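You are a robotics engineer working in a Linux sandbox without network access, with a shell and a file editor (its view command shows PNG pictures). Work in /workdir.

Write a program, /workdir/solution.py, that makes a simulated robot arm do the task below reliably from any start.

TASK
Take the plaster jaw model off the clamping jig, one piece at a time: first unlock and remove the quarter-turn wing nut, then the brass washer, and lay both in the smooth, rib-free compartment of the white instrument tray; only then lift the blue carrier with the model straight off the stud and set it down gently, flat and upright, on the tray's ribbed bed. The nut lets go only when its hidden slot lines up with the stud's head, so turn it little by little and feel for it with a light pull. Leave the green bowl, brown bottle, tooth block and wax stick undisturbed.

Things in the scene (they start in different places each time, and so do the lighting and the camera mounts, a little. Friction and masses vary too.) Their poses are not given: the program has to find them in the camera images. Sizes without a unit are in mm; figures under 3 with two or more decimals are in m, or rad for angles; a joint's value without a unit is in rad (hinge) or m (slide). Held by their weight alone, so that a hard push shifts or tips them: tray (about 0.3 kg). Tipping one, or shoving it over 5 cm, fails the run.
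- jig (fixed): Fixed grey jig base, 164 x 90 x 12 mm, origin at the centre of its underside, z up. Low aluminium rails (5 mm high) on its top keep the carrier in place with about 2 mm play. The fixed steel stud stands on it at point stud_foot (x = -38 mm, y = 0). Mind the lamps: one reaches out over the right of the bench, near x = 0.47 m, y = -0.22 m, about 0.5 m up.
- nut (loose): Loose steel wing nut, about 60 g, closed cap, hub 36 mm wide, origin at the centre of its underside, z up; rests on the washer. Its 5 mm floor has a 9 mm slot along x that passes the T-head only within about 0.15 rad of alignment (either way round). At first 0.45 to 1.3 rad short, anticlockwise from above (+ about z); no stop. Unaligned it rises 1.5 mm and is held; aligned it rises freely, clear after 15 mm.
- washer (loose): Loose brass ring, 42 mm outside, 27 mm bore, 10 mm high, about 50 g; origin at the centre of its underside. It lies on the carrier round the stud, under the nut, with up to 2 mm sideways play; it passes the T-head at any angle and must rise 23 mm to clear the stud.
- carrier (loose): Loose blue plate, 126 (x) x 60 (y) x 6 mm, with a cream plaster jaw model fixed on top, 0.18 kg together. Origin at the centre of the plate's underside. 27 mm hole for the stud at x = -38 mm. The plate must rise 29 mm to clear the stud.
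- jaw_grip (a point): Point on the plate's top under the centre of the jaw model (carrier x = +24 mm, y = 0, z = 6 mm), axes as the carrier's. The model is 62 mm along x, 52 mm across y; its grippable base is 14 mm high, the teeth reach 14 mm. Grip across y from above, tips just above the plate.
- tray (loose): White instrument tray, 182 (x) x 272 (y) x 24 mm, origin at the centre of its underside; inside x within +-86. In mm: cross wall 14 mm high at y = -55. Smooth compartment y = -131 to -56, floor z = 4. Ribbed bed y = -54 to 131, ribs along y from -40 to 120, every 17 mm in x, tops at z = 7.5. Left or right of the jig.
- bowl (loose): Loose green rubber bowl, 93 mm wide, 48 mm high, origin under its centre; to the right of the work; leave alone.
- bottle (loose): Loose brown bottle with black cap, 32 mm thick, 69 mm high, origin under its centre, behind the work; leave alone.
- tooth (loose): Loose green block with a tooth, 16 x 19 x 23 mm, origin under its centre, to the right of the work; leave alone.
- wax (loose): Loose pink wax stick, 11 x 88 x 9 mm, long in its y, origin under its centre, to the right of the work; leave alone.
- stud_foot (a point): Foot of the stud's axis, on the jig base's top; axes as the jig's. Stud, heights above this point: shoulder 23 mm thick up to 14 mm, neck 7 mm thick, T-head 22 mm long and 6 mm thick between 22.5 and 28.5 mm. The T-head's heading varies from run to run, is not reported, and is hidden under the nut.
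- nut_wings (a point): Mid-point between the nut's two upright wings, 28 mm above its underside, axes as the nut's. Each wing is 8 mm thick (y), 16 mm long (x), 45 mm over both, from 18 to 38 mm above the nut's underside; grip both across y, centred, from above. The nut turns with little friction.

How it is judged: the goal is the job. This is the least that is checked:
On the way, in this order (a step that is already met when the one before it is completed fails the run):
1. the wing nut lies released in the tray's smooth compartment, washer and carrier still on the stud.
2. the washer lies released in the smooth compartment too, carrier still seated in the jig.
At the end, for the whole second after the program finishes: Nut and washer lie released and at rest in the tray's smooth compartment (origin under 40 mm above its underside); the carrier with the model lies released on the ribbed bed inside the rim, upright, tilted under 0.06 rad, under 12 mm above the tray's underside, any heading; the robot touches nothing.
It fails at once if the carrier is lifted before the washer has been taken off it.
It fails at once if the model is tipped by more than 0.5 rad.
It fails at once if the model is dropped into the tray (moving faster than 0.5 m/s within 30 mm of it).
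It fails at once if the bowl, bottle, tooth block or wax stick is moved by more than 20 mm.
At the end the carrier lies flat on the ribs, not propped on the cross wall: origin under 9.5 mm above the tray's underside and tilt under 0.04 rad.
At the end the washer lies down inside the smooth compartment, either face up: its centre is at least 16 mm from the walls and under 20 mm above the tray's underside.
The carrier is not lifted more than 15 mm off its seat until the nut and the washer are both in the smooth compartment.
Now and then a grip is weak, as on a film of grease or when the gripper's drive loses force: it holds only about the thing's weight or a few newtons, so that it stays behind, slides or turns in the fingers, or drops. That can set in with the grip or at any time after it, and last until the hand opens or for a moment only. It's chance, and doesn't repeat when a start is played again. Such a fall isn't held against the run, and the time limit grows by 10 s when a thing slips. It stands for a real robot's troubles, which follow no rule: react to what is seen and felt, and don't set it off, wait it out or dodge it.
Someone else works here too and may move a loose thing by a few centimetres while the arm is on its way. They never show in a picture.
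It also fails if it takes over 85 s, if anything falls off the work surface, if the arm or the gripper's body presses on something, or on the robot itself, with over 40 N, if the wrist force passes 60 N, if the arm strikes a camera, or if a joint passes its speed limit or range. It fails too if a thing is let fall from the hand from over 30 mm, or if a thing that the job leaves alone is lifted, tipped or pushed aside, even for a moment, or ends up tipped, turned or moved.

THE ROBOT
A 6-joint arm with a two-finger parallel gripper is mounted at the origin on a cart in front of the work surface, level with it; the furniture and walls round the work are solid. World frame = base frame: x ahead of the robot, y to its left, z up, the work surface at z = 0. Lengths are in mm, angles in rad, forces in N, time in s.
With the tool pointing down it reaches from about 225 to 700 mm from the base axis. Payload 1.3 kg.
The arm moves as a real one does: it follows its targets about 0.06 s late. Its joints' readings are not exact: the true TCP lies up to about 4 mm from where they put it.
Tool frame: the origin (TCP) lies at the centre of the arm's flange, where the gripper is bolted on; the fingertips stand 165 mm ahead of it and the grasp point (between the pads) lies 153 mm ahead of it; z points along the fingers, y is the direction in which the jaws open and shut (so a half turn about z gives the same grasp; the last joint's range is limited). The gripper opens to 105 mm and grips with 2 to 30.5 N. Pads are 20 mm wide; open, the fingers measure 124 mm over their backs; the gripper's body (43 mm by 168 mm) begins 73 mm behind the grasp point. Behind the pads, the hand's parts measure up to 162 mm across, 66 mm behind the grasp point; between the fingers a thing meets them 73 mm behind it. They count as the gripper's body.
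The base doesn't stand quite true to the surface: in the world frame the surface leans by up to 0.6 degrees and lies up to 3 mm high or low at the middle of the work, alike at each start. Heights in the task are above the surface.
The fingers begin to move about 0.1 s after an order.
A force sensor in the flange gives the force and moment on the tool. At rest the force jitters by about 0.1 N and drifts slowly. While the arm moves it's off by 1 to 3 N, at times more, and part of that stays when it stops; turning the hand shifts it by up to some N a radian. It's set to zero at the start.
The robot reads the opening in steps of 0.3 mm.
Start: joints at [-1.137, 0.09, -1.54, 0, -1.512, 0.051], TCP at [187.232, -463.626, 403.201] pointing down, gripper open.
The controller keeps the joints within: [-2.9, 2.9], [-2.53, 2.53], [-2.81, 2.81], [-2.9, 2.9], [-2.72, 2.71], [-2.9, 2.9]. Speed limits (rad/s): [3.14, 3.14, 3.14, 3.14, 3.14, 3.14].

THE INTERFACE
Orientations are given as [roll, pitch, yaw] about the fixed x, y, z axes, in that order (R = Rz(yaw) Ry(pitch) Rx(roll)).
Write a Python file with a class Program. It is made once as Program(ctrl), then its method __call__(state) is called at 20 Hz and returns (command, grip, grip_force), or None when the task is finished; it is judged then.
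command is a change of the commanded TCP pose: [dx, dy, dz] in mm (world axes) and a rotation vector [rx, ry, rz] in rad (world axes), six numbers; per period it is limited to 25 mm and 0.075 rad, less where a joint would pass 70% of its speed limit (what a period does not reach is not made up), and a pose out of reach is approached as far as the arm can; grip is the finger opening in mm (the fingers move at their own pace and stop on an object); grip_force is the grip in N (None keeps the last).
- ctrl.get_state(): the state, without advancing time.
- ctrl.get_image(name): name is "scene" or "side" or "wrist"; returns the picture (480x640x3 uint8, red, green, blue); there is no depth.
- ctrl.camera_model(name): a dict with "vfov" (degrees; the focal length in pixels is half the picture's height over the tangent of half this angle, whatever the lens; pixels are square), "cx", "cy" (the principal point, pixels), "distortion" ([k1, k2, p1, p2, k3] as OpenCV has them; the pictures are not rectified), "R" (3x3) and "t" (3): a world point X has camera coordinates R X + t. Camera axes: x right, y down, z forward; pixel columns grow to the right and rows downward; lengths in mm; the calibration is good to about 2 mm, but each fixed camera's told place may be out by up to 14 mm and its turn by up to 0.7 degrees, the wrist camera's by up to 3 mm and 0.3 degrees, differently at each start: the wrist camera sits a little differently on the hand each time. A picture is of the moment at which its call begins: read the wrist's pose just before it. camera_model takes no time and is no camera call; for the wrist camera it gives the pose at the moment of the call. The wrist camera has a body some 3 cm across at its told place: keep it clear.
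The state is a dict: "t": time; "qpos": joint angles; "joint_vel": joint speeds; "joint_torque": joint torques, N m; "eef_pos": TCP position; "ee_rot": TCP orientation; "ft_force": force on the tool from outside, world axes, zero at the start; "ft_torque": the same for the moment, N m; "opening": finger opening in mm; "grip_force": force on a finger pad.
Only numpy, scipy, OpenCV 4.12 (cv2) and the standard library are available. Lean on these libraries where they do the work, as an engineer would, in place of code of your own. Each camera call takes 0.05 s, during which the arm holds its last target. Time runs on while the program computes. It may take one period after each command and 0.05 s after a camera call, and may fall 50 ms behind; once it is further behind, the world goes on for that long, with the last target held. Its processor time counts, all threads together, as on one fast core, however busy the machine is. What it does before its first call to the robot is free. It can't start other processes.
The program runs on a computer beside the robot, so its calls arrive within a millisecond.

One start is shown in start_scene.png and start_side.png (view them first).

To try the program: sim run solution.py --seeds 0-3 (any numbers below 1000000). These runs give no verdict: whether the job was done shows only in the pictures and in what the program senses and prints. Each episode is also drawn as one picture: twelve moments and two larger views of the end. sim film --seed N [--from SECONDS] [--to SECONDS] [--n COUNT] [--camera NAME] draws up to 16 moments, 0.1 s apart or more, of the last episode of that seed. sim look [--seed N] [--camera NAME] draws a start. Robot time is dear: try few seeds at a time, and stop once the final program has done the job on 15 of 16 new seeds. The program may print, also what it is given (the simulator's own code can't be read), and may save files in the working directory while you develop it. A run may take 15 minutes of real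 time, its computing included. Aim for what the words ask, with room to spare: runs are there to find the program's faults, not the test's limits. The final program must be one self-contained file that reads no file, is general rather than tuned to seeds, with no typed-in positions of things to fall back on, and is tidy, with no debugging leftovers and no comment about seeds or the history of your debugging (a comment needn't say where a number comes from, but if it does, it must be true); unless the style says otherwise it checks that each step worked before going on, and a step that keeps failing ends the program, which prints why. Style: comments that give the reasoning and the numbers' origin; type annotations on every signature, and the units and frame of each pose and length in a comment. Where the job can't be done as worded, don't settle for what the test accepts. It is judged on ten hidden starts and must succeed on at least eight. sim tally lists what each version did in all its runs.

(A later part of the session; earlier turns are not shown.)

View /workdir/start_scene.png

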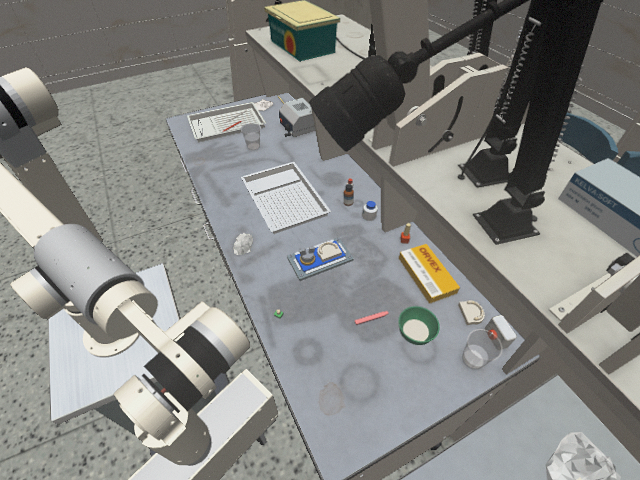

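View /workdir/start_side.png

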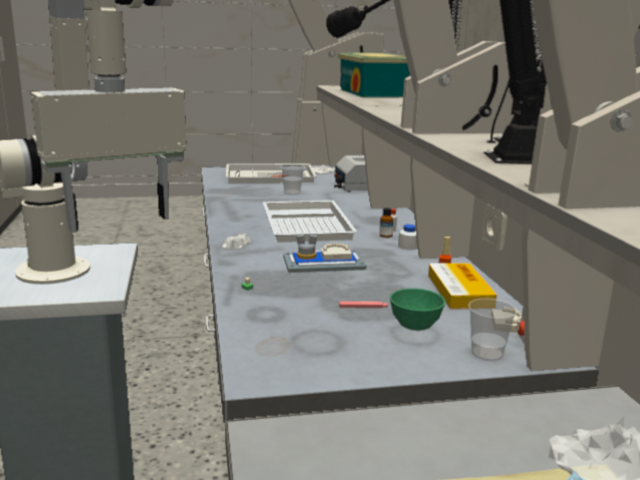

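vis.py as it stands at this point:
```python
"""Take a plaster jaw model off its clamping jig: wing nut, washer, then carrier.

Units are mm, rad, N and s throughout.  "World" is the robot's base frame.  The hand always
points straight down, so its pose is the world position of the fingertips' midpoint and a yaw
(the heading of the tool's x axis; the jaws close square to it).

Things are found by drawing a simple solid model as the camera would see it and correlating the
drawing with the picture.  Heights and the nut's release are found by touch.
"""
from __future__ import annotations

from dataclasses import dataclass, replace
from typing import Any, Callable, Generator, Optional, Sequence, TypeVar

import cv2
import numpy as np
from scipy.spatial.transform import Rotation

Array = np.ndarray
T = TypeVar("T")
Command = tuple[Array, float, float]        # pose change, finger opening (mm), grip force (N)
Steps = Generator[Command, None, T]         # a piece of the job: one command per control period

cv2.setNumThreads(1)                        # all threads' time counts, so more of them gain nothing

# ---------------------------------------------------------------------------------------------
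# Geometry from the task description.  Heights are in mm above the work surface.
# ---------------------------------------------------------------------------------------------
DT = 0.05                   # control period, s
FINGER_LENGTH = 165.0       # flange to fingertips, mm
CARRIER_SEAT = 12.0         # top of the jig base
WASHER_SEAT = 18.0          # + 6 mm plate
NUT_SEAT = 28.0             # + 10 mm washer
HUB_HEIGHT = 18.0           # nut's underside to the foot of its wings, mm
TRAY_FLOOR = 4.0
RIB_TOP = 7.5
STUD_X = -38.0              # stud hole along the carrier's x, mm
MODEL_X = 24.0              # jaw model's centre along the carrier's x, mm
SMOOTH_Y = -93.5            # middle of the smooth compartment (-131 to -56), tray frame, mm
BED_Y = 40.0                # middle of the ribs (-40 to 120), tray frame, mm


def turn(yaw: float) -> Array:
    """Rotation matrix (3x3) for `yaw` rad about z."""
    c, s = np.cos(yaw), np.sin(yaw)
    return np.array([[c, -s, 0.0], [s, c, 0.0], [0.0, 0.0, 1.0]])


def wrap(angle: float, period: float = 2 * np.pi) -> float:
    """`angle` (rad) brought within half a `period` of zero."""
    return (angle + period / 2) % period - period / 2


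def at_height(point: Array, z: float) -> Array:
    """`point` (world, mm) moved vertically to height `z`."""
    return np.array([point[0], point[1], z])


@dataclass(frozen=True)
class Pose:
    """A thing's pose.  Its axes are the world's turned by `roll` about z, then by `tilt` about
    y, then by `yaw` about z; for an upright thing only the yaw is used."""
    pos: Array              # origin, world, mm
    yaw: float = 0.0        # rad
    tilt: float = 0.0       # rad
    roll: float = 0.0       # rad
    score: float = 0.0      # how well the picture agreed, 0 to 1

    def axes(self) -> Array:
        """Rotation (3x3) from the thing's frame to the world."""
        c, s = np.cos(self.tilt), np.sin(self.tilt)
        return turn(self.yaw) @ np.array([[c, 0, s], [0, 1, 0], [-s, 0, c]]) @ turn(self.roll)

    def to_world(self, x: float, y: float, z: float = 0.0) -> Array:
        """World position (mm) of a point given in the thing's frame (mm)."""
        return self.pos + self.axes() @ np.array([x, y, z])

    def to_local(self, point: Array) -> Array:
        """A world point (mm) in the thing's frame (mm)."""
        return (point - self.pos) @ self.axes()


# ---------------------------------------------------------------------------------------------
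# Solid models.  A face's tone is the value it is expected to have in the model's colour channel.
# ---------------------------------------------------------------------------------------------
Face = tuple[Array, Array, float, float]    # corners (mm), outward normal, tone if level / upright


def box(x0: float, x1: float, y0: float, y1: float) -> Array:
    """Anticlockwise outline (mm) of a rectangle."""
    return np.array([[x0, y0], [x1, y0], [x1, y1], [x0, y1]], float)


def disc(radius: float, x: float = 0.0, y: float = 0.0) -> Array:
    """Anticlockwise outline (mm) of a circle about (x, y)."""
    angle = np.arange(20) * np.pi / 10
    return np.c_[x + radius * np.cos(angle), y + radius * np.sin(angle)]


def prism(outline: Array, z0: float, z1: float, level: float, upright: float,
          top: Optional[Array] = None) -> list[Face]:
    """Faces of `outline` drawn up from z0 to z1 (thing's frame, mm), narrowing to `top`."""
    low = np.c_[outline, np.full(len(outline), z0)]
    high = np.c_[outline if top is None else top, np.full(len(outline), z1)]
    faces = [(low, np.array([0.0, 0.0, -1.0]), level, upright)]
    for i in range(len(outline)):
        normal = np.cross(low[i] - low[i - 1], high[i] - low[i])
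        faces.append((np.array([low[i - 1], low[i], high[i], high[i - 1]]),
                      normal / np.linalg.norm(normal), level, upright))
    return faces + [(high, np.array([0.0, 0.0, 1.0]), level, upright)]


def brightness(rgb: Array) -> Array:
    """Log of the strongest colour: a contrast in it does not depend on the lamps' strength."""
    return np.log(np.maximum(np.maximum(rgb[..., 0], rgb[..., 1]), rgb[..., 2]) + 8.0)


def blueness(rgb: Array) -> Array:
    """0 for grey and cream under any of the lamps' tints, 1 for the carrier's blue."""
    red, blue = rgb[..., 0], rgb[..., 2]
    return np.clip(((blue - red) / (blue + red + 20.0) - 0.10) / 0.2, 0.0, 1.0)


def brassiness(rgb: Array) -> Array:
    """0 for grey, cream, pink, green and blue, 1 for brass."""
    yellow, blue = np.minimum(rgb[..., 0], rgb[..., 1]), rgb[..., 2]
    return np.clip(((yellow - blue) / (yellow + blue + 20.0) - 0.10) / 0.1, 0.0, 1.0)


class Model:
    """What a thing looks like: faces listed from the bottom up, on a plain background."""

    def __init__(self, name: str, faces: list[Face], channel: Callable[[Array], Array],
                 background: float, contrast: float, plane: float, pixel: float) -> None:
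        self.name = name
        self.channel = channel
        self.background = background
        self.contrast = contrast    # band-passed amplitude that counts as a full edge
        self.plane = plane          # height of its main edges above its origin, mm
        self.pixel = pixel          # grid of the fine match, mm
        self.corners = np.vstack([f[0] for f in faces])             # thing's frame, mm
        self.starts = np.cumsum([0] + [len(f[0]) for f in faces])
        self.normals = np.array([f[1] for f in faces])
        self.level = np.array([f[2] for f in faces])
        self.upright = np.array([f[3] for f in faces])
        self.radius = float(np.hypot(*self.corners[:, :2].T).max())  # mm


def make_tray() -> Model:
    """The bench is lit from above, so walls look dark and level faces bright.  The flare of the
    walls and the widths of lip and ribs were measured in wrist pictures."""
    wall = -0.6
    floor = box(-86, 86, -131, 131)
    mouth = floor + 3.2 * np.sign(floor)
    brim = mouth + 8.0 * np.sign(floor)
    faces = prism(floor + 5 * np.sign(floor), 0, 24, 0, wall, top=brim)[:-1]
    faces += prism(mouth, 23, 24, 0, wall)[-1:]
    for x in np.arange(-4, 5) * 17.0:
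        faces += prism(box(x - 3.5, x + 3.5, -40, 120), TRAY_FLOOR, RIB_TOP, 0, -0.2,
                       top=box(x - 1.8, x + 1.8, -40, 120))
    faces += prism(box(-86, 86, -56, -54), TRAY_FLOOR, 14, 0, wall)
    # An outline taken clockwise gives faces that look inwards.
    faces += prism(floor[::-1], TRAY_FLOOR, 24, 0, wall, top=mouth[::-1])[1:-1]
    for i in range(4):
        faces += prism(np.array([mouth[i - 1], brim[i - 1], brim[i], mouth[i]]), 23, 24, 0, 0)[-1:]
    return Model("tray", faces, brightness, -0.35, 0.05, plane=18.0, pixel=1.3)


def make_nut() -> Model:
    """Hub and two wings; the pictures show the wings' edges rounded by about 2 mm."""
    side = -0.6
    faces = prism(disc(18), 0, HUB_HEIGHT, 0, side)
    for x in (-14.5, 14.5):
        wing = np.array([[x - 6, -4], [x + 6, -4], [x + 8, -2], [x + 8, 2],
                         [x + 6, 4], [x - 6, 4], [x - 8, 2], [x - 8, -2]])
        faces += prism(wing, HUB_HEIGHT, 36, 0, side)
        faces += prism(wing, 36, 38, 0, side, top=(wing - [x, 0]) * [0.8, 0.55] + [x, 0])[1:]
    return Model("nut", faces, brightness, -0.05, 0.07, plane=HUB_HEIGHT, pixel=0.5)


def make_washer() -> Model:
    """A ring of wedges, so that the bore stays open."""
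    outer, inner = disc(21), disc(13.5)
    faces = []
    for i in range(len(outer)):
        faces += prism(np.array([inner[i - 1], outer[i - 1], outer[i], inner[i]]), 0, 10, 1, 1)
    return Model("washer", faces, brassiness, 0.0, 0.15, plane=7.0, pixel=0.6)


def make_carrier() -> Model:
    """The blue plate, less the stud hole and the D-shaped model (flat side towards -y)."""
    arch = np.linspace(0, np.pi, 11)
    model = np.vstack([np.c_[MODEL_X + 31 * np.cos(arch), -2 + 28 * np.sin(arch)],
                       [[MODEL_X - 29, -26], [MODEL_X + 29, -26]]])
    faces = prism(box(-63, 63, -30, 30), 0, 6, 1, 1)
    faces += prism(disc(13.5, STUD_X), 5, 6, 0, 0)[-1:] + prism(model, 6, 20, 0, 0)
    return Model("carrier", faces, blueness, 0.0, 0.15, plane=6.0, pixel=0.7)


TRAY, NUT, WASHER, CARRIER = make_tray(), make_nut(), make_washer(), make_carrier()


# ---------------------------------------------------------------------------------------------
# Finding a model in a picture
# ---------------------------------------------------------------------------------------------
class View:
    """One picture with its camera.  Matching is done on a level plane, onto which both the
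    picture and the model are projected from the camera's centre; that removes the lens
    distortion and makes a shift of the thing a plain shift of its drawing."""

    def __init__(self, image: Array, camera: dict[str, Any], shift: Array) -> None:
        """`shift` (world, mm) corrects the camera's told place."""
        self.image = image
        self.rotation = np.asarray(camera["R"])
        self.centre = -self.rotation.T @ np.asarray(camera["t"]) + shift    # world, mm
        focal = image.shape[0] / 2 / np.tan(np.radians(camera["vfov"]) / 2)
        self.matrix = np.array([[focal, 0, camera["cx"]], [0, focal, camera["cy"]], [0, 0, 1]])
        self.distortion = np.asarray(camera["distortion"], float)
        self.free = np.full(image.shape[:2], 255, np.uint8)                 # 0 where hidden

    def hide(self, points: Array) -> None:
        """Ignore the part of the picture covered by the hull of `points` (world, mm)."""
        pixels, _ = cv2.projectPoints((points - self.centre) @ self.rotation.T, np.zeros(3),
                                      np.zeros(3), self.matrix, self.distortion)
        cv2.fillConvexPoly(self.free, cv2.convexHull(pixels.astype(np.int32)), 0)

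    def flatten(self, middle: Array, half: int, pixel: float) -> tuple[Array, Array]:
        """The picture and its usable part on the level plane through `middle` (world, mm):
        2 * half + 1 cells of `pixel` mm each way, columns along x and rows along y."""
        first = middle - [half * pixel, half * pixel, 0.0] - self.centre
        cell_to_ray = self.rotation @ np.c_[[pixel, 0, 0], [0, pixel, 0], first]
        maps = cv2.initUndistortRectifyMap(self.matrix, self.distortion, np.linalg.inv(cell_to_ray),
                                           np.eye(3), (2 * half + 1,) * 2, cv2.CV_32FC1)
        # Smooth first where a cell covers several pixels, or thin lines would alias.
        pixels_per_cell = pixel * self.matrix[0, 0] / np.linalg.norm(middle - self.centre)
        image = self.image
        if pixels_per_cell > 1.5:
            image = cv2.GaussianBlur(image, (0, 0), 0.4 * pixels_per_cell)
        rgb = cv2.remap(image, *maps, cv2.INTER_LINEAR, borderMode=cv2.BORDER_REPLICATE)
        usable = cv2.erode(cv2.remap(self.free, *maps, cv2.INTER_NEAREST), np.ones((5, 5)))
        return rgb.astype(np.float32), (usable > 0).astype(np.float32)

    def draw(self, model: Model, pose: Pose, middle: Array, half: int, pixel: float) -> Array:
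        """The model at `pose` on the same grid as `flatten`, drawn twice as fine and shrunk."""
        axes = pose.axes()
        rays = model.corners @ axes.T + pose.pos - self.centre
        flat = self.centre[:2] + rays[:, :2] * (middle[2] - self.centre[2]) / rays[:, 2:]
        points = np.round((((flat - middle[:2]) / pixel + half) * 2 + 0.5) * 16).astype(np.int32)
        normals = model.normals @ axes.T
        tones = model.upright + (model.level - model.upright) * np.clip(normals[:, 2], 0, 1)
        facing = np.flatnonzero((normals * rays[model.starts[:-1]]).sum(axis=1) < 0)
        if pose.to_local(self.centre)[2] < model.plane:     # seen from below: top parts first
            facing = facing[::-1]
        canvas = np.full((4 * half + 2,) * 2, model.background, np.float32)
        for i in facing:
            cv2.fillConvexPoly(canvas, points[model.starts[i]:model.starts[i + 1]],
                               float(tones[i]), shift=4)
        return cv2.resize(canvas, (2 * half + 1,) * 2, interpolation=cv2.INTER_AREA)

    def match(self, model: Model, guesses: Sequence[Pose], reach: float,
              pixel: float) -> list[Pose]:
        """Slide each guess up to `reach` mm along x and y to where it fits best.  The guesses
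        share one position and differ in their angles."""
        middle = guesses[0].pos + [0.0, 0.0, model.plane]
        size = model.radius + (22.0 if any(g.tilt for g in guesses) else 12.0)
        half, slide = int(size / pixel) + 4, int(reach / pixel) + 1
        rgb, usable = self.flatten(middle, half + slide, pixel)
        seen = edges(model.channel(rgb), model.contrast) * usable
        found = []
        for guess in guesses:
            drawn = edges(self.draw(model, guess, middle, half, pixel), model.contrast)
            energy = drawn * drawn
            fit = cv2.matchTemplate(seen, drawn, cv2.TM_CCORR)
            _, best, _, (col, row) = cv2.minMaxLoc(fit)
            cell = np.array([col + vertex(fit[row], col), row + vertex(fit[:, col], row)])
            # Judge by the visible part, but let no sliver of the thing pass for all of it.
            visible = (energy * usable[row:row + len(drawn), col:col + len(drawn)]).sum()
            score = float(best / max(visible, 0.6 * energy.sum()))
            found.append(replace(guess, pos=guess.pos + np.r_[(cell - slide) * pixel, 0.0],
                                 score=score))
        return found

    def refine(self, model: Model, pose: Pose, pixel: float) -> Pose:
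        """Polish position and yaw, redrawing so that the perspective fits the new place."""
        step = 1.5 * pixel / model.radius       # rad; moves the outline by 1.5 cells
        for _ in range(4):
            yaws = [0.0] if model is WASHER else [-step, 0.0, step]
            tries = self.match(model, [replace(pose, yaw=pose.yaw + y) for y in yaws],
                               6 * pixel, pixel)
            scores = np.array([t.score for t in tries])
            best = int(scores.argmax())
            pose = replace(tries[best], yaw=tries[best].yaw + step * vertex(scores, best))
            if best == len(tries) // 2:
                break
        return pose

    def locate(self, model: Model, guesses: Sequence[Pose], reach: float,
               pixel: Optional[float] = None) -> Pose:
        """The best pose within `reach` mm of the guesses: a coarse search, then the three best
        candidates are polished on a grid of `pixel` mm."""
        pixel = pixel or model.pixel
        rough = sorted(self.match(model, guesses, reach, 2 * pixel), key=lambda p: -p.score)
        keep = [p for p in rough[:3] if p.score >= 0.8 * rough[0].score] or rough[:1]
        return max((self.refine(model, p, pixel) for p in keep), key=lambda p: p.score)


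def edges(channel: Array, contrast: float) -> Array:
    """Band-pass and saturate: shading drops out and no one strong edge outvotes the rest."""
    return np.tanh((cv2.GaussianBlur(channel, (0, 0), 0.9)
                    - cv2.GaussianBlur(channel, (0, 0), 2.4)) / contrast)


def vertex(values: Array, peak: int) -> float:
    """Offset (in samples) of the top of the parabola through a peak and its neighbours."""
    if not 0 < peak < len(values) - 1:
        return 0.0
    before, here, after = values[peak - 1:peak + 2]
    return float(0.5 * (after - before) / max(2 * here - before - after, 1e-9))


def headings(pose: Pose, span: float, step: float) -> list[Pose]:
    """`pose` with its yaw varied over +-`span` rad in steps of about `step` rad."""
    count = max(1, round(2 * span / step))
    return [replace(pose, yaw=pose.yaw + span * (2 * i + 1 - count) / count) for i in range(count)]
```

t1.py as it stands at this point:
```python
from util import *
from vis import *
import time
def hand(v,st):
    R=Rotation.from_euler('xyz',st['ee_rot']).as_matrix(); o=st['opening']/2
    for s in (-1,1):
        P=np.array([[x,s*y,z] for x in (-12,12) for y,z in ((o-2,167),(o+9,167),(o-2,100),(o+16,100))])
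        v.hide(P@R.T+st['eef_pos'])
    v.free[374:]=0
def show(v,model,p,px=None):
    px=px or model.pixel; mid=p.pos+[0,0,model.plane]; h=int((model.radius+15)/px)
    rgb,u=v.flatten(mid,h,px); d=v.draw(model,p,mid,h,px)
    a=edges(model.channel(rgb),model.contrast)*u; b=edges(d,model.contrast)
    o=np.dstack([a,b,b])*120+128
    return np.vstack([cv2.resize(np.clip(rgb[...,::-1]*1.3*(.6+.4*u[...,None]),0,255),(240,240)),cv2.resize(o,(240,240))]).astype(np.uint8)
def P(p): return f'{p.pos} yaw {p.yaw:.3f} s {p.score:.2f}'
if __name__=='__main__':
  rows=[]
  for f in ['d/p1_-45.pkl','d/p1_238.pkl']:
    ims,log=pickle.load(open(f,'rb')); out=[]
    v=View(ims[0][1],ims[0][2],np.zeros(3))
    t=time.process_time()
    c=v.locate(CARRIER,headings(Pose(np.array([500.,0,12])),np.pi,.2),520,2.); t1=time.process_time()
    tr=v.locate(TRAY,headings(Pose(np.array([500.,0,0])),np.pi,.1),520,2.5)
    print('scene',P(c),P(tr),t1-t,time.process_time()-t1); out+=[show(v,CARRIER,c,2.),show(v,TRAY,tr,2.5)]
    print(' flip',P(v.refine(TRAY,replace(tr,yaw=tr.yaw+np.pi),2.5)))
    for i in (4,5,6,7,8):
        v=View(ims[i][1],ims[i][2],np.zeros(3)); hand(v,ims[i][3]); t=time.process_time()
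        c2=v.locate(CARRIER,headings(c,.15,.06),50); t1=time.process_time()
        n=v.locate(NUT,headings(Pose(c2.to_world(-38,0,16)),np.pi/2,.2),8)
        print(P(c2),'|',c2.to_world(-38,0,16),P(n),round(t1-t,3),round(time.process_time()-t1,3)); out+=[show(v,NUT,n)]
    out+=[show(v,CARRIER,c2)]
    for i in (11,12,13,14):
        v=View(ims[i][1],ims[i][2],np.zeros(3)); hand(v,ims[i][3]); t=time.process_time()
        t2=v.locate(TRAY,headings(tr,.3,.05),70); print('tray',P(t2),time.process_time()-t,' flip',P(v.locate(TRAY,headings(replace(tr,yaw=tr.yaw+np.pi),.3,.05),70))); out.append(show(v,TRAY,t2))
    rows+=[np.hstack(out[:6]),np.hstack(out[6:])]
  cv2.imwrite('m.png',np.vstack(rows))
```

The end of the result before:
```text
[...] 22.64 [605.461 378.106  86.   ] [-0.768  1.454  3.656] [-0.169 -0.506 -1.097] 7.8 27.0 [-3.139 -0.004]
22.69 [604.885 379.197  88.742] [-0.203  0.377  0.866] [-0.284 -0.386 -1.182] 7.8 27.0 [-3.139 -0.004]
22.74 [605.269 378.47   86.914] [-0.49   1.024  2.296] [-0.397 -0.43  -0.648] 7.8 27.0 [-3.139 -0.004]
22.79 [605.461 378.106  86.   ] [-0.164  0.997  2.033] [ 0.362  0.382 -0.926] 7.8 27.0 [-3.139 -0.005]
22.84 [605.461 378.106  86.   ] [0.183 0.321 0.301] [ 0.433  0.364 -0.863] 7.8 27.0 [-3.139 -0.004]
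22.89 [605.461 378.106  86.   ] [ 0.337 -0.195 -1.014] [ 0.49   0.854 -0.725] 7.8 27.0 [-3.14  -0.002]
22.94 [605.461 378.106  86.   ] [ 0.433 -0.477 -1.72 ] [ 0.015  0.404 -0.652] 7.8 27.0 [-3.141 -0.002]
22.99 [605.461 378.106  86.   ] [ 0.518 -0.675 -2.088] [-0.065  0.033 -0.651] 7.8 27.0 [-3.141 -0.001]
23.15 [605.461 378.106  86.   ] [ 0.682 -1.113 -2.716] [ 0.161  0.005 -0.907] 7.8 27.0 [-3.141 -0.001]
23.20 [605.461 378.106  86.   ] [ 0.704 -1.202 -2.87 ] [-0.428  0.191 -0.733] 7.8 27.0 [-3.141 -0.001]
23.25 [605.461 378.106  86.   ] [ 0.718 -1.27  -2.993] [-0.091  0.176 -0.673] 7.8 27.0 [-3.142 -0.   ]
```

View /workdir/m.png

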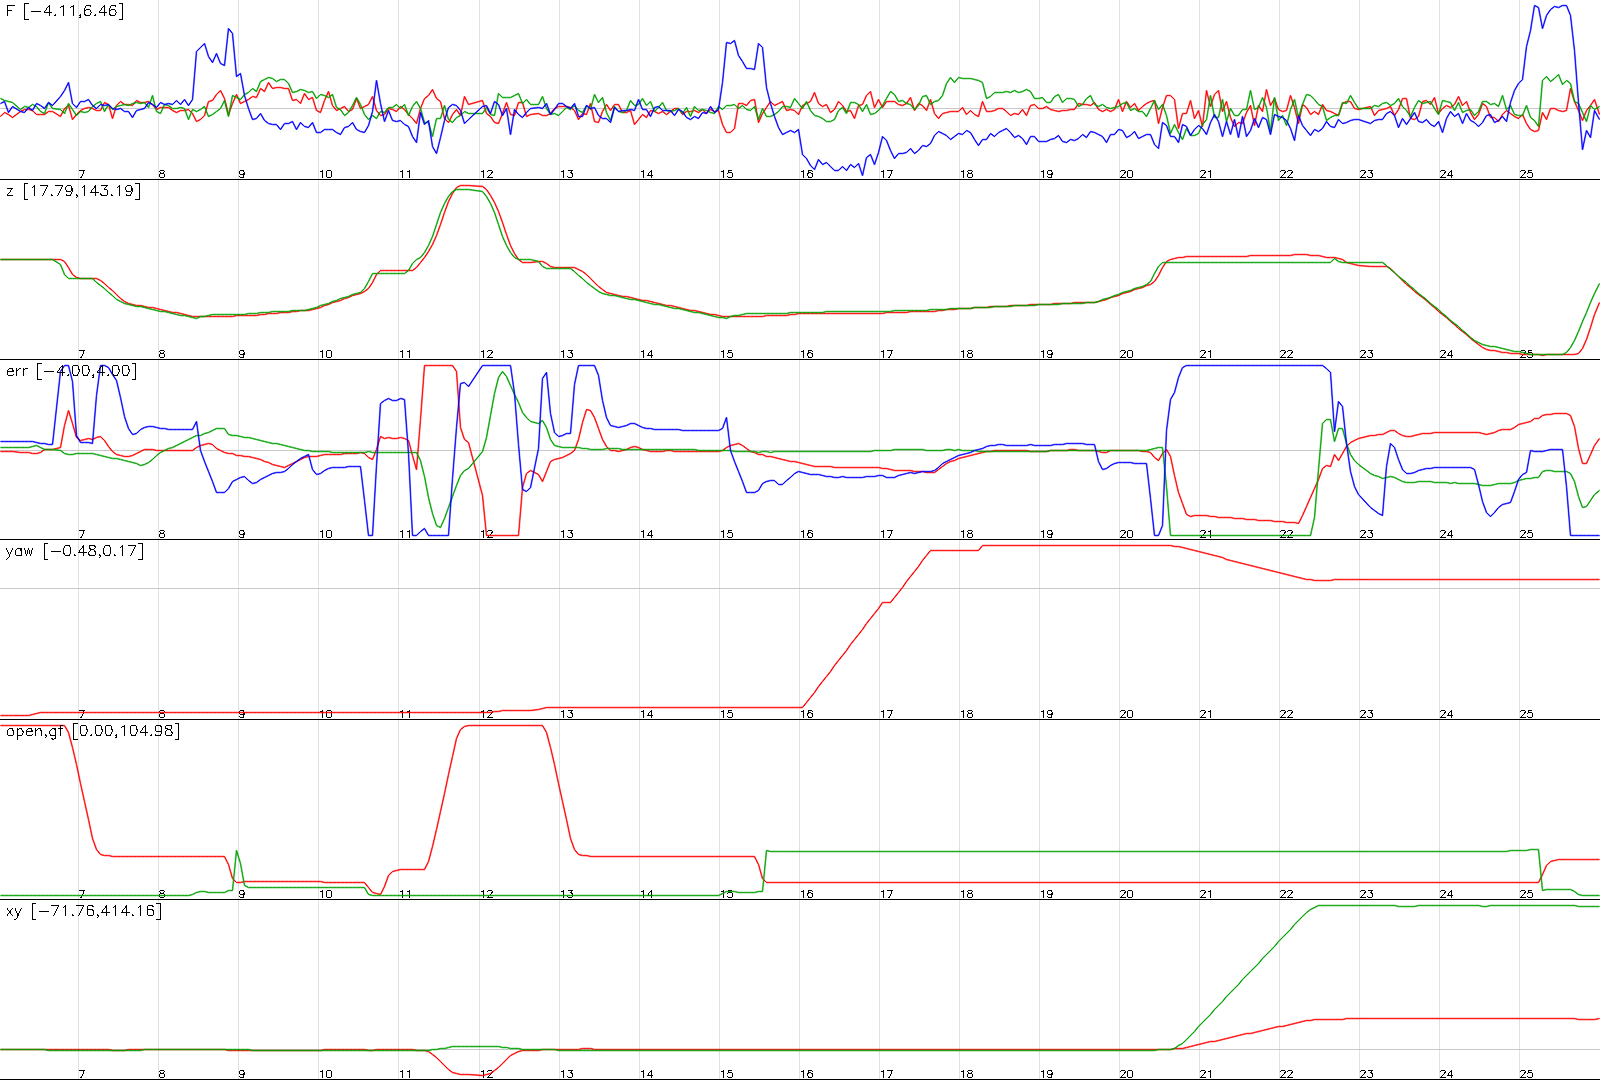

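```bash
cd /workdir; cp d/r14122730.pkl d/keep0.pkl; python3 - <<'E'
s=open('vis.py').read()
a=s.index('    def draw('); b=s.index('    def refine(')
s=s[:a]+'''    def draw(self, model: Model, pose: Pose, middle: Array, half: int,
             pixel: float) -> tuple[Array, Array]:
        """The model at `pose` on the same grid as `flatten`, and the cells in and next to it."""
        axes = pose.axes()
        rays = model.corners @ axes.T + pose.pos - self.centre
        flat = self.centre[:2] + rays[:, :2] * (middle[2] - self.centre[2]) / rays[:, 2:]
        # Drawn twice as fine, with corners to 1/16 of a cell, and then shrunk.
        points = np.round((((flat - middle[:2]) / pixel + half) * 2 + 0.5) * 16).astype(np.int32)
        normals = model.normals @ axes.T
        tones = model.upright + (model.level - model.upright) * np.clip(normals[:, 2], 0, 1)
        facing = np.flatnonzero((normals * rays[model.starts[:-1]]).sum(axis=1) < 0)
        if pose.to_local(self.centre)[2] < model.plane:     # seen from below: top parts first
            facing = facing[::-1]
        canvas = np.full((4 * half + 2,) * 2, model.background, np.float32)
        for i in facing:
            cv2.fillConvexPoly(canvas, points[model.starts[i]:model.starts[i + 1]],
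                               float(tones[i]), shift=4)
        drawing = cv2.resize(canvas, (2 * half + 1,) * 2, interpolation=cv2.INTER_AREA)
        region = np.zeros_like(drawing)
        cv2.fillConvexPoly(region, cv2.convexHull(points // 2), 1.0, shift=4)
        # The lens blurs by about a pixel.
        blur = max(0.3, self.pixel_size(middle) / pixel)
        return cv2.GaussianBlur(drawing, (0, 0), blur), cv2.dilate(region, np.ones((7, 7)))

    def match(self, model: Model, guesses: Sequence[Pose], reach: float,
              pixel: float) -> list[Pose]:
        """Slide each guess up to `reach` mm along x and y to where the normalised correlation of
        the edges is highest.  The guesses share one position and differ in their angles."""
        middle = guesses[0].pos + [0.0, 0.0, model.plane]
        size = model.radius + (22.0 if any(g.tilt for g in guesses) else 12.0)
        half, slide = int(size / pixel) + 4, int(reach / pixel) + 1
        rgb, usable = self.flatten(middle, half + slide, pixel)
        seen = edges(model.channel(rgb), model.contrast) * usable
        found = []
        for guess in guesses:
            drawing, region = self.draw(model, guess, middle, half, pixel)
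            drawn = edges(drawing, model.contrast) * region
            energy = drawn * drawn
            # The added twentieth keeps faint stains from scoring like the thing itself.
            clutter = cv2.matchTemplate(seen * seen, region, cv2.TM_CCORR) + 0.05 * energy.sum()
            fit = cv2.matchTemplate(seen, drawn, cv2.TM_CCORR) / np.sqrt(clutter)
            _, best, _, (col, row) = cv2.minMaxLoc(fit)
            cell = np.array([col + vertex(fit[row], col), row + vertex(fit[:, col], row)])
            # Judge by the visible part, but let no sliver of the thing pass for all of it.
            visible = (energy * usable[row:row + len(drawn), col:col + len(drawn)]).sum()
            score = float(best / np.sqrt(max(visible, 0.5 * energy.sum())))
            found.append(replace(guess, pos=guess.pos + np.r_[(cell - slide) * pixel, 0.0],
                                 score=score))
        return found

'''+s[b:]
s=s.replace('''    def flatten(self''','''    def pixel_size(self, point: Array) -> float:
        """What one pixel spans (mm) at `point` (world, mm)."""
        return float(np.linalg.norm(point - self.centre) / self.matrix[0, 0])

    def flatten(self''')
s=s.replace("pixel * self.matrix[0, 0] / np.linalg.norm(middle - self.centre)","pixel / self.pixel_size(middle)")
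s=s.replace("def make_nut() -> Model:","def make_nut(background: float) -> Model:").replace('brightness, -0.05, 0.07','brightness, background, 0.07')
s=s.replace("TRAY, NUT, WASHER, CARRIER = make_tray(), make_nut(), make_washer(), make_carrier()","""TRAY, WASHER, CARRIER = make_tray(), make_washer(), make_carrier()
# The steel is about as bright as the bench and the carrier, but darker than the tray.
NUT, NUT_ON_WHITE = make_nut(-0.05), make_nut(0.25)""")
open('vis.py','w').write(s)
s=open('t1.py').read().replace("d=v.draw(model,p,mid,h,px)","d=v.draw(model,p,mid,h,px)[0]");open('t1.py','w').write(s)
E
python3 t1.py; cat > t3.py <<'E'
from t1 import *
exec(open('ctl.py').read())
LOG,VS,EV=pickle.load(open('d/keep0.pkl','rb'))
def V(i): v=View.__new__(View); v.__dict__=dict(VS[i]); return v
o=[]
for i in (6,7,9,10,11,12,17,18,20,22,24,25):
    v=V(i); mid=at_height(v.centre,10.); print('view',i); t=time.process_time(); R=[]
    for M in (NUT,NUT_ON_WHITE):
        g={}
        for a in Program.attitudes(NUT,mid): g.setdefault(a.pos[2],[]).append(a)
        for G in g.values():
            p=v.locate(M,G,120,.8); R.append((p.score,M,p)); print('   ',M.background,p.tilt,P(p))
    print(time.process_time()-t); _,M,p=max(R,key=lambda r:r[0]); o.append(show(v,M,p))
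cv2.imwrite('m1.png',np.vstack([np.hstack(o[:6]),np.hstack(o[6:])]))
print(P(V(8).locate(TRAY,headings(Pose(np.array([567.,283,0]),-3.1),.4,.04),80)))
E
python3 t3.py
```

View /workdir/m1.png

```text
scene [557.42  -37.805  12.   ] yaw -0.290 s 0.61 [567.01  283.202   0.   ] yaw -3.106 s 0.77 0.136494785 0.1939141980000001
 flip [567.031 283.379   0.   ] yaw 0.037 s 0.60
[551.789 -45.53   12.   ] yaw -0.273 s 0.70 | [515.199 -35.274  28.   ] [513.959 -35.188  28.   ] yaw -0.455 s 0.59 0.111 0.039
[551.878 -45.778  12.   ] yaw -0.272 s 0.69 | [515.271 -35.582  28.   ] [513.987 -35.497  28.   ] yaw -0.450 s 0.62 0.117 0.042
[552.188 -43.643  12.   ] yaw -0.275 s 0.74 | [515.618 -33.316  28.   ] [514.633 -32.645  28.   ] yaw -0.478 s 0.66 0.123 0.035
[553.23  -47.636  12.   ] yaw -0.272 s 0.70 | [516.631 -37.413  28.   ] [516.224 -37.877  28.   ] yaw -0.465 s 0.52 0.12 0.043
[555.57  -47.757  12.   ] yaw -0.272 s 0.68 | [518.963 -37.561  28.   ] [518.66  -37.766  28.   ] yaw -0.500 s 0.50 0.119 0.035
tray [558.49  267.999   0.   ] yaw -3.082 s 0.91 0.06890542299999991  flip [558.514 267.886   0.   ] yaw 0.059 s 0.81
tray [561.689 266.39    0.   ] yaw -3.080 s 0.86 0.0709918140000001  flip [561.677 266.51    0.   ] yaw 0.062 s 0.69
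tray [559.41 267.78   0.  ] yaw -3.083 s 0.89 0.06395023900000041  flip [559.446 267.849   0.   ] yaw 0.058 s 0.78
tray [560.939 270.12    0.   ] yaw -3.083 s 0.88 0.06394064900000007  flip [560.993 269.583   0.   ] yaw 0.059 s 0.77
scene [547.754 255.939  12.   ] yaw 0.286 s 0.56 [556.504 -25.65    0.   ] yaw -3.157 s 0.87 0.11769827999999993 0.24265605700000004
 flip [556.578 -25.96    0.   ] yaw -0.015 s 0.72
[538.509 256.016  12.   ] yaw 0.286 s 0.70 | [502.05  245.305  28.   ] [501.168 245.573  28.   ] yaw -0.442 s 0.53 0.032 0.04
[538.649 255.988  12.   ] yaw 0.286 s 0.70 | [502.194 245.263  28.   ] [501.428 245.511  28.   ] yaw -0.432 s 0.55 0.032 0.049
[540.518 256.738  12.   ] yaw 0.283 s 0.71 | [504.027 246.136  28.   ] [503.921 246.385  28.   ] yaw -0.470 s 0.58 0.095 0.039
[537.652 254.005  12.   ] yaw 0.285 s 0.66 | [501.19  243.304  28.   ] [501.514 242.772  28.   ] yaw -0.460 s 0.48 0.157 0.043
[538.314 251.949  12.   ] yaw 0.285 s 0.62 | [501.844 241.274  28.   ] [502.082 240.916  28.   ] yaw -0.504 s 0.49 0.034 0.034
tray [547.15  -22.903   0.   ] yaw -3.147 s 0.88 0.173525873  flip [547.109 -23.094   0.   ] yaw -0.006 s 0.80
tray [547.835 -26.795   0.   ] yaw -3.145 s 0.87 0.08862585799999945  flip [547.84  -26.495   0.   ] yaw -0.003 s 0.70
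tray [547.933 -23.665   0.   ] yaw -3.144 s 0.87 0.09501892299999959  flip [547.983 -23.686   0.   ] yaw -0.001 s 0.77
tray [551.773 -22.568   0.   ] yaw -3.145 s 0.89 0.1908142970000002  flip [551.767 -22.775   0.   ] yaw -0.004 s 0.77
view 6
    -0.05 0.0 [517.425 -33.833  10.   ] yaw -0.461 s 0.43
    -0.05 1.5707963267948966 [542.69  -99.826  28.   ] yaw -0.291 s 0.39
    -0.05 2.18 [550.935 -99.71   35.   ] yaw -0.606 s 0.39
    0.25 0.0 [619.149 -46.388  10.   ] yaw 0.981 s 0.24
    0.25 1.5707963267948966 [614.793 -67.721  28.   ] yaw 1.397 s 0.40
    0.25 2.18 [550.677 -99.47   35.   ] yaw -0.598 s 0.40
0.49913272499999994
view 7
    -0.05 0.0 [510.742 -34.522  10.   ] yaw -0.462 s 0.75
    -0.05 1.5707963267948966 [545.547  16.088  28.   ] yaw 2.846 s 0.37
    -0.05 2.18 [544.171  14.258  35.   ] yaw 2.536 s 0.39
    0.25 0.0 [575.205 -47.477  10.   ] yaw 0.079 s 0.20
    0.25 1.5707963267948966 [564.162  10.316  28.   ] yaw 2.874 s 0.40
    0.25 2.18 [631.711 -85.94   35.   ] yaw 0.964 s 0.37
0.47162901300000004
view 9
    -0.05 0.0 [547.983 308.499  10.   ] yaw 0.286 s 0.19
    -0.05 1.5707963267948966 [673.499 317.938  28.   ] yaw -1.365 s 0.27
    -0.05 2.18 [672.247 304.449  35.   ] yaw 1.282 s 0.38
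    0.25 0.0 [602.074 369.188  10.   ] yaw 0.047 s 0.53
    0.25 1.5707963267948966 [623.758 404.006  28.   ] yaw -1.503 s 0.42
    0.25 2.18 [672.08  304.849  35.   ] yaw 1.296 s 0.35
0.4754640159999999
view 10
    -0.05 0.0 [766.983 349.339  10.   ] yaw -1.213 s 0.36
    -0.05 1.5707963267948966 [777.955 359.279  28.   ] yaw 1.862 s 0.44
    -0.05 2.18 [779.578 350.109  35.   ] yaw 1.582 s 0.45
    0.25 0.0 [604.493 368.82   10.   ] yaw 0.070 s 0.63
    0.25 1.5707963267948966 [777.502 359.946  28.   ] yaw 1.872 s 0.42
    0.25 2.18 [768.014 381.355  35.   ] yaw -0.893 s 0.47
0.48864785600000005
view 11
    -0.05 0.0 [625.07  167.016  10.   ] yaw -1.500 s 0.21
    -0.05 1.5707963267948966 [631.59  147.243  28.   ] yaw 1.723 s 0.34
    -0.05 2.18 [629.871 147.989  35.   ] yaw 1.546 s 0.26
    0.25 0.0 [445.697 193.509  10.   ] yaw -0.863 s 0.23
    0.25 1.5707963267948966 [450.564 156.735  28.   ] yaw 1.518 s 0.38
    0.25 2.18 [450.037 225.491  35.   ] yaw -1.914 s 0.39
0.49632071300000025
view 12
    -0.05 0.0 [644.749 131.647  10.   ] yaw -1.456 s 0.23
    -0.05 1.5707963267948966 [521.712  -7.288  28.   ] yaw 2.795 s 0.38
    -0.05 2.18 [495.5     6.417  35.   ] yaw -0.255 s 0.31
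    0.25 0.0 [627.341 154.851  10.   ] yaw -1.014 s 0.15
    0.25 1.5707963267948966 [517.418  -0.779  28.   ] yaw -0.180 s 0.48
    0.25 2.18 [452.124 188.289  35.   ] yaw -1.914 s 0.35
0.5394208549999999
view 17
    -0.05 0.0 [572.688 396.272  10.   ] yaw 0.114 s 0.32
    -0.05 1.5707963267948966 [670.226 313.059  28.   ] yaw -1.451 s 0.24
    -0.05 2.18 [465.951 395.659  35.   ] yaw 0.560 s 0.26
    0.25 0.0 [594.381 370.975  10.   ] yaw 0.180 s 0.57
    0.25 1.5707963267948966 [613.129 399.526  28.   ] yaw -1.348 s 0.24
    0.25 2.18 [607.602 385.644  35.   ] yaw -3.011 s 0.30
0.5050706390000004
view 18
    -0.05 0.0 [570.554 367.293  10.   ] yaw 0.265 s 0.26
    -0.05 1.5707963267948966 [584.28  323.379  28.   ] yaw -1.391 s 0.28
    -0.05 2.18 [586.824 320.633  35.   ] yaw -1.506 s 0.22
    0.25 0.0 [597.728 372.701  10.   ] yaw 0.130 s 0.60
    0.25 1.5707963267948966 [563.821 315.751  28.   ] yaw 0.191 s 0.20
    0.25 2.18 [594.76  312.159  35.   ] yaw -3.014 s 0.22
0.48127622999999975
view 20
    -0.05 0.0 [531.32  440.363  10.   ] yaw 1.330 s 0.23
    -0.05 1.5707963267948966 [622.557 491.972  28.   ] yaw -3.139 s 0.22
    -0.05 2.18 [606.178 488.675  35.   ] yaw -1.761 s 0.29
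    0.25 0.0 [603.749 383.939  10.   ] yaw -1.603 s 0.46
    0.25 1.5707963267948966 [622.208 492.078  28.   ] yaw 3.175 s 0.41
    0.25 2.18 [606.357 488.819  35.   ] yaw -1.749 s 0.30
0.5052399190000001
view 22
    -0.05 0.0 [556.001   9.997  10.   ] yaw -0.129 s 0.17
    -0.05 1.5707963267948966 [556.151  -3.504  28.   ] yaw -3.117 s 0.31
    -0.05 2.18 [420.489 152.908  35.   ] yaw 1.595 s 0.24
    0.25 0.0 [562.92    8.835  10.   ] yaw -0.139 s 0.12
    0.25 1.5707963267948966 [506.866   7.273  28.   ] yaw -0.464 s 0.23
    0.25 2.18 [420.241 153.056  35.   ] yaw 1.617 s 0.26
0.567417667
view 24
    -0.05 0.0 [528.11 404.35  10.  ] yaw -1.596 s 0.17
    -0.05 1.5707963267948966 [604.742 366.917  28.   ] yaw 1.929 s 0.31
    -0.05 2.18 [602.05  373.146  35.   ] yaw 1.747 s 0.34
    0.25 0.0 [601.442 383.56   10.   ] yaw 1.520 s 0.59
    0.25 1.5707963267948966 [647.53  331.003  28.   ] yaw 1.652 s 0.36
    0.25 2.18 [601.774 373.136  35.   ] yaw 1.751 s 0.35
0.5170126179999999
view 25
    -0.05 0.0 [599.896 409.616  10.   ] yaw -1.324 s 0.23
    -0.05 1.5707963267948966 [648.703 405.297  28.   ] yaw 1.497 s 0.43
    -0.05 2.18 [648.427 393.694  35.   ] yaw 1.322 s 0.39
    0.25 0.0 [603.346 382.228  10.   ] yaw -1.581 s 0.59
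    0.25 1.5707963267948966 [540.692 384.225  28.   ] yaw -3.052 s 0.27
    0.25 2.18 [648.64  376.052  35.   ] yaw 1.360 s 0.33
0.5007625349999998
[563.599 267.593   0.   ] yaw -3.077 s 0.56
```

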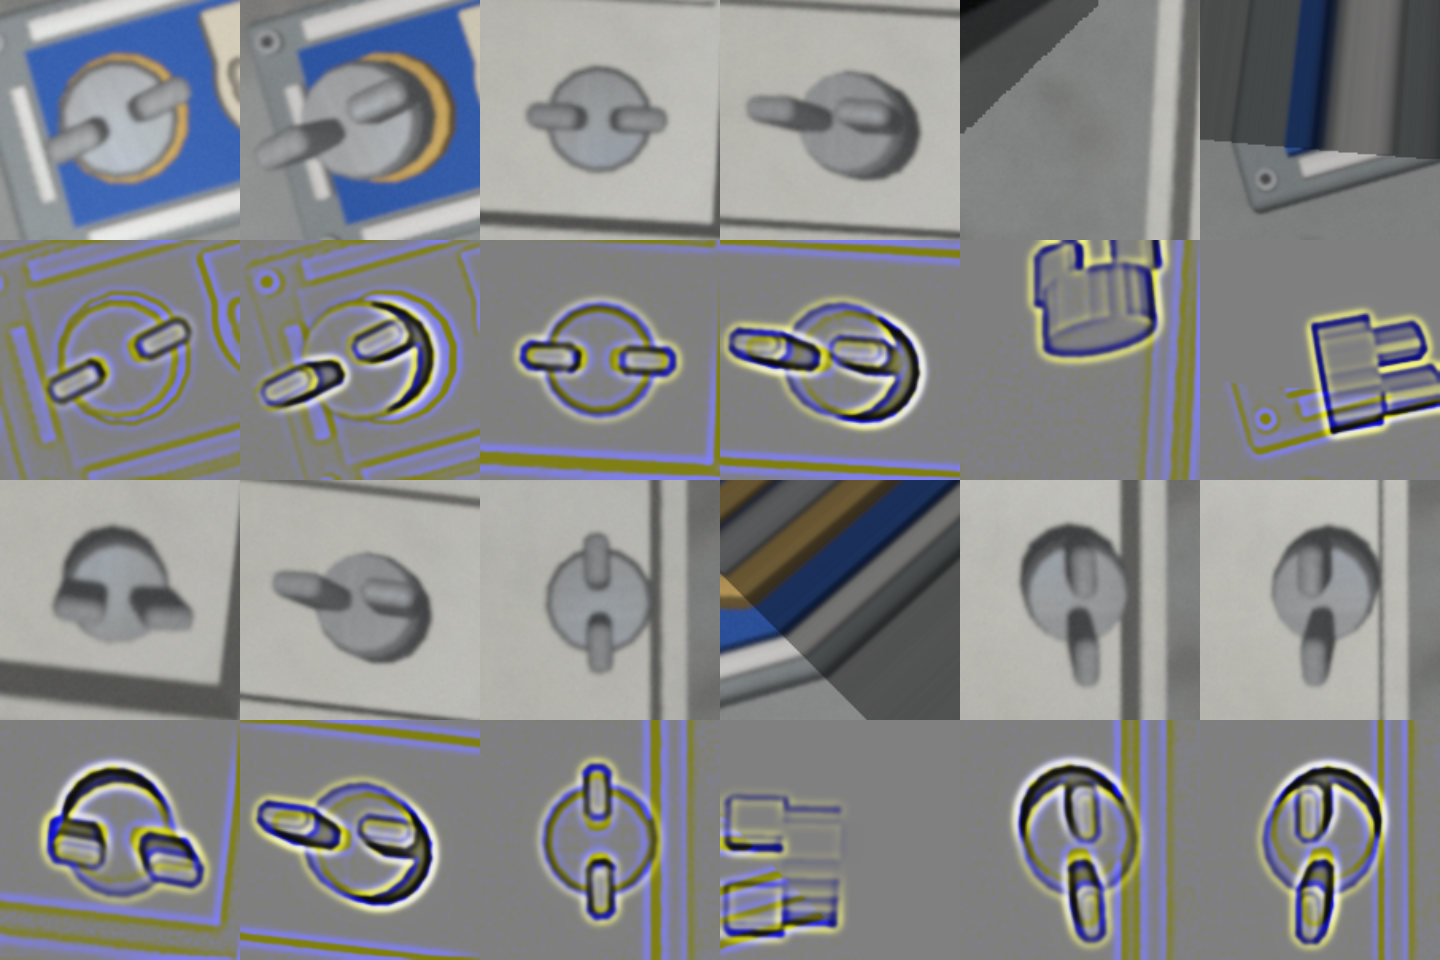

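```bash
cd /workdir; cat > t4.py <<'E'
from t1 import *
LOG,VS,EV=pickle.load(open('d/keep0.pkl','rb'))
def V(i): v=View.__new__(View); v.__dict__=dict(VS[i]); return v
D=[(V(i),w,Pose(np.array(p,float),y)) for i,w,p,y in [(3,0,(517.5,-35,28),-.47),(4,0,(517.5,-35,28),-.47),(6,0,(517.5,-34,28),-.46),(9,1,(602,369,4),.05),(10,1,(603,369,4),.07),(17,1,(595,371,4),.15),(18,1,(596,372,4),.13),(24,1,(600,383,4),1.52),(25,1,(602,382,4),1.56)]]
ims,log=pickle.load(open('d/p1_238.pkl','rb'))
for i,p in ((5,(501.4,245.5,28)),(8,(502,241,28)),(6,(504,246.4,28))):
    v=View(ims[i][1],ims[i][2],np.zeros(3)); hand(v,ims[i][3]); D.append((v,0,Pose(np.array(p,float),-.46)))
def mk(w,side=-.6,wt=0,ws=-.6,ch=.01,R=18,rz=2,kx=.8,ky=.55,cc=2,bg0=-.05,bg1=.25,con=.07,hw=4,H=18,top=38):
    faces = prism(disc(R), 0, H-ch, 0, side)[:-1]+prism(disc(R), H-ch,H, 0, side,top=disc(R-ch))[1:]
    for x in (-14.5, 14.5):
        wing = np.array([[-8+cc, -hw], [8-cc, -hw], [8, -hw+cc], [8, hw-cc],[8-cc, hw], [-8+cc, hw], [-8, hw-cc], [-8, -hw+cc]])
        faces += prism(wing+[x,0], H, top-rz, wt, ws)[:-1]
        faces += prism(wing+[x,0], top-rz, top, wt, ws, top=wing * [kx,ky] + [x, 0])[1:]
    return Model("nut", faces, brightness, bg1 if w else bg0, con, plane=HUB_HEIGHT, pixel=0.5)
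def ev(k):
    M=[mk(0,**k),mk(1,**k)]; return np.array([v.refine(M[w],p,.6).score for v,w,p in D])
k=dict(side=-.6,wt=0,ws=-.6,ch=.01,R=18,rz=2,kx=.8,ky=.55,cc=2,bg0=-.05,bg1=.25,con=.07,hw=4,H=18,top=38)
st=dict(side=.1,wt=.05,ws=.1,ch=.5,R=.5,rz=1,kx=.1,ky=.1,cc=.5,bg0=.05,bg1=.1,con=.02,hw=.3,H=1,top=1)
b=ev(k);print(b,b.mean())
for it in range(4):
  for n in st:
    for sg in (1,-1):
      k2=dict(k);k2[n]+=sg*st[n]
      if k2['ch']<=0 or k2['rz']<=0 or k2['cc']>=k2['hw']: continue
      s=ev(k2)
      if s.mean()>b.mean()+.001: k,b=k2,s;break
  print({a:round(c,2) for a,c in k.items()},b,b.mean())
E
python3 t4.py
```

```text
[0.488 0.64  0.365 0.565 0.674 0.559 0.635 0.627 0.631 0.569 0.534 0.596] 0.5735297029217085
{'side': -0.6, 'wt': 0, 'ws': -0.5, 'ch': 0.01, 'R': 17.5, 'rz': 2, 'kx': 0.8, 'ky': 0.55, 'cc': 2, 'bg0': 0.0, 'bg1': 0.25, 'con': 0.09, 'hw': 3.7, 'H': 17, 'top': 37} [0.546 0.705 0.329 0.645 0.767 0.605 0.726 0.707 0.711 0.602 0.583 0.623] 0.6290702944000562
{'side': -0.6, 'wt': 0.05, 'ws': -0.4, 'ch': 0.51, 'R': 17.0, 'rz': 2, 'kx': 0.9, 'ky': 0.55, 'cc': 2, 'bg0': 0.05, 'bg1': 0.25, 'con': 0.11, 'hw': 3.7, 'H': 17, 'top': 36} [0.568 0.755 0.498 0.664 0.805 0.651 0.796 0.736 0.733 0.639 0.628 0.688] 0.6800064270695051
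{'side': -0.6, 'wt': 0.05, 'ws': -0.4, 'ch': 1.01, 'R': 17.0, 'rz': 2, 'kx': 0.9, 'ky': 0.65, 'cc': 2, 'bg0': 0.05, 'bg1': 0.25, 'con': 0.13, 'hw': 3.7, 'H': 17, 'top': 35} [0.593 0.775 0.593 0.722 0.828 0.67  0.822 0.751 0.751 0.665 0.651 0.711] 0.7109665721654892
{'side': -0.6, 'wt': 0.05, 'ws': -0.4, 'ch': 1.51, 'R': 17.5, 'rz': 2, 'kx': 0.9, 'ky': 0.65, 'cc': 2, 'bg0': 0.05, 'bg1': 0.25, 'con': 0.15, 'hw': 3.7, 'H': 16, 'top': 35} [0.63  0.796 0.643 0.753 0.847 0.675 0.803 0.756 0.771 0.691 0.657 0.743] 0.7304274588823318
```

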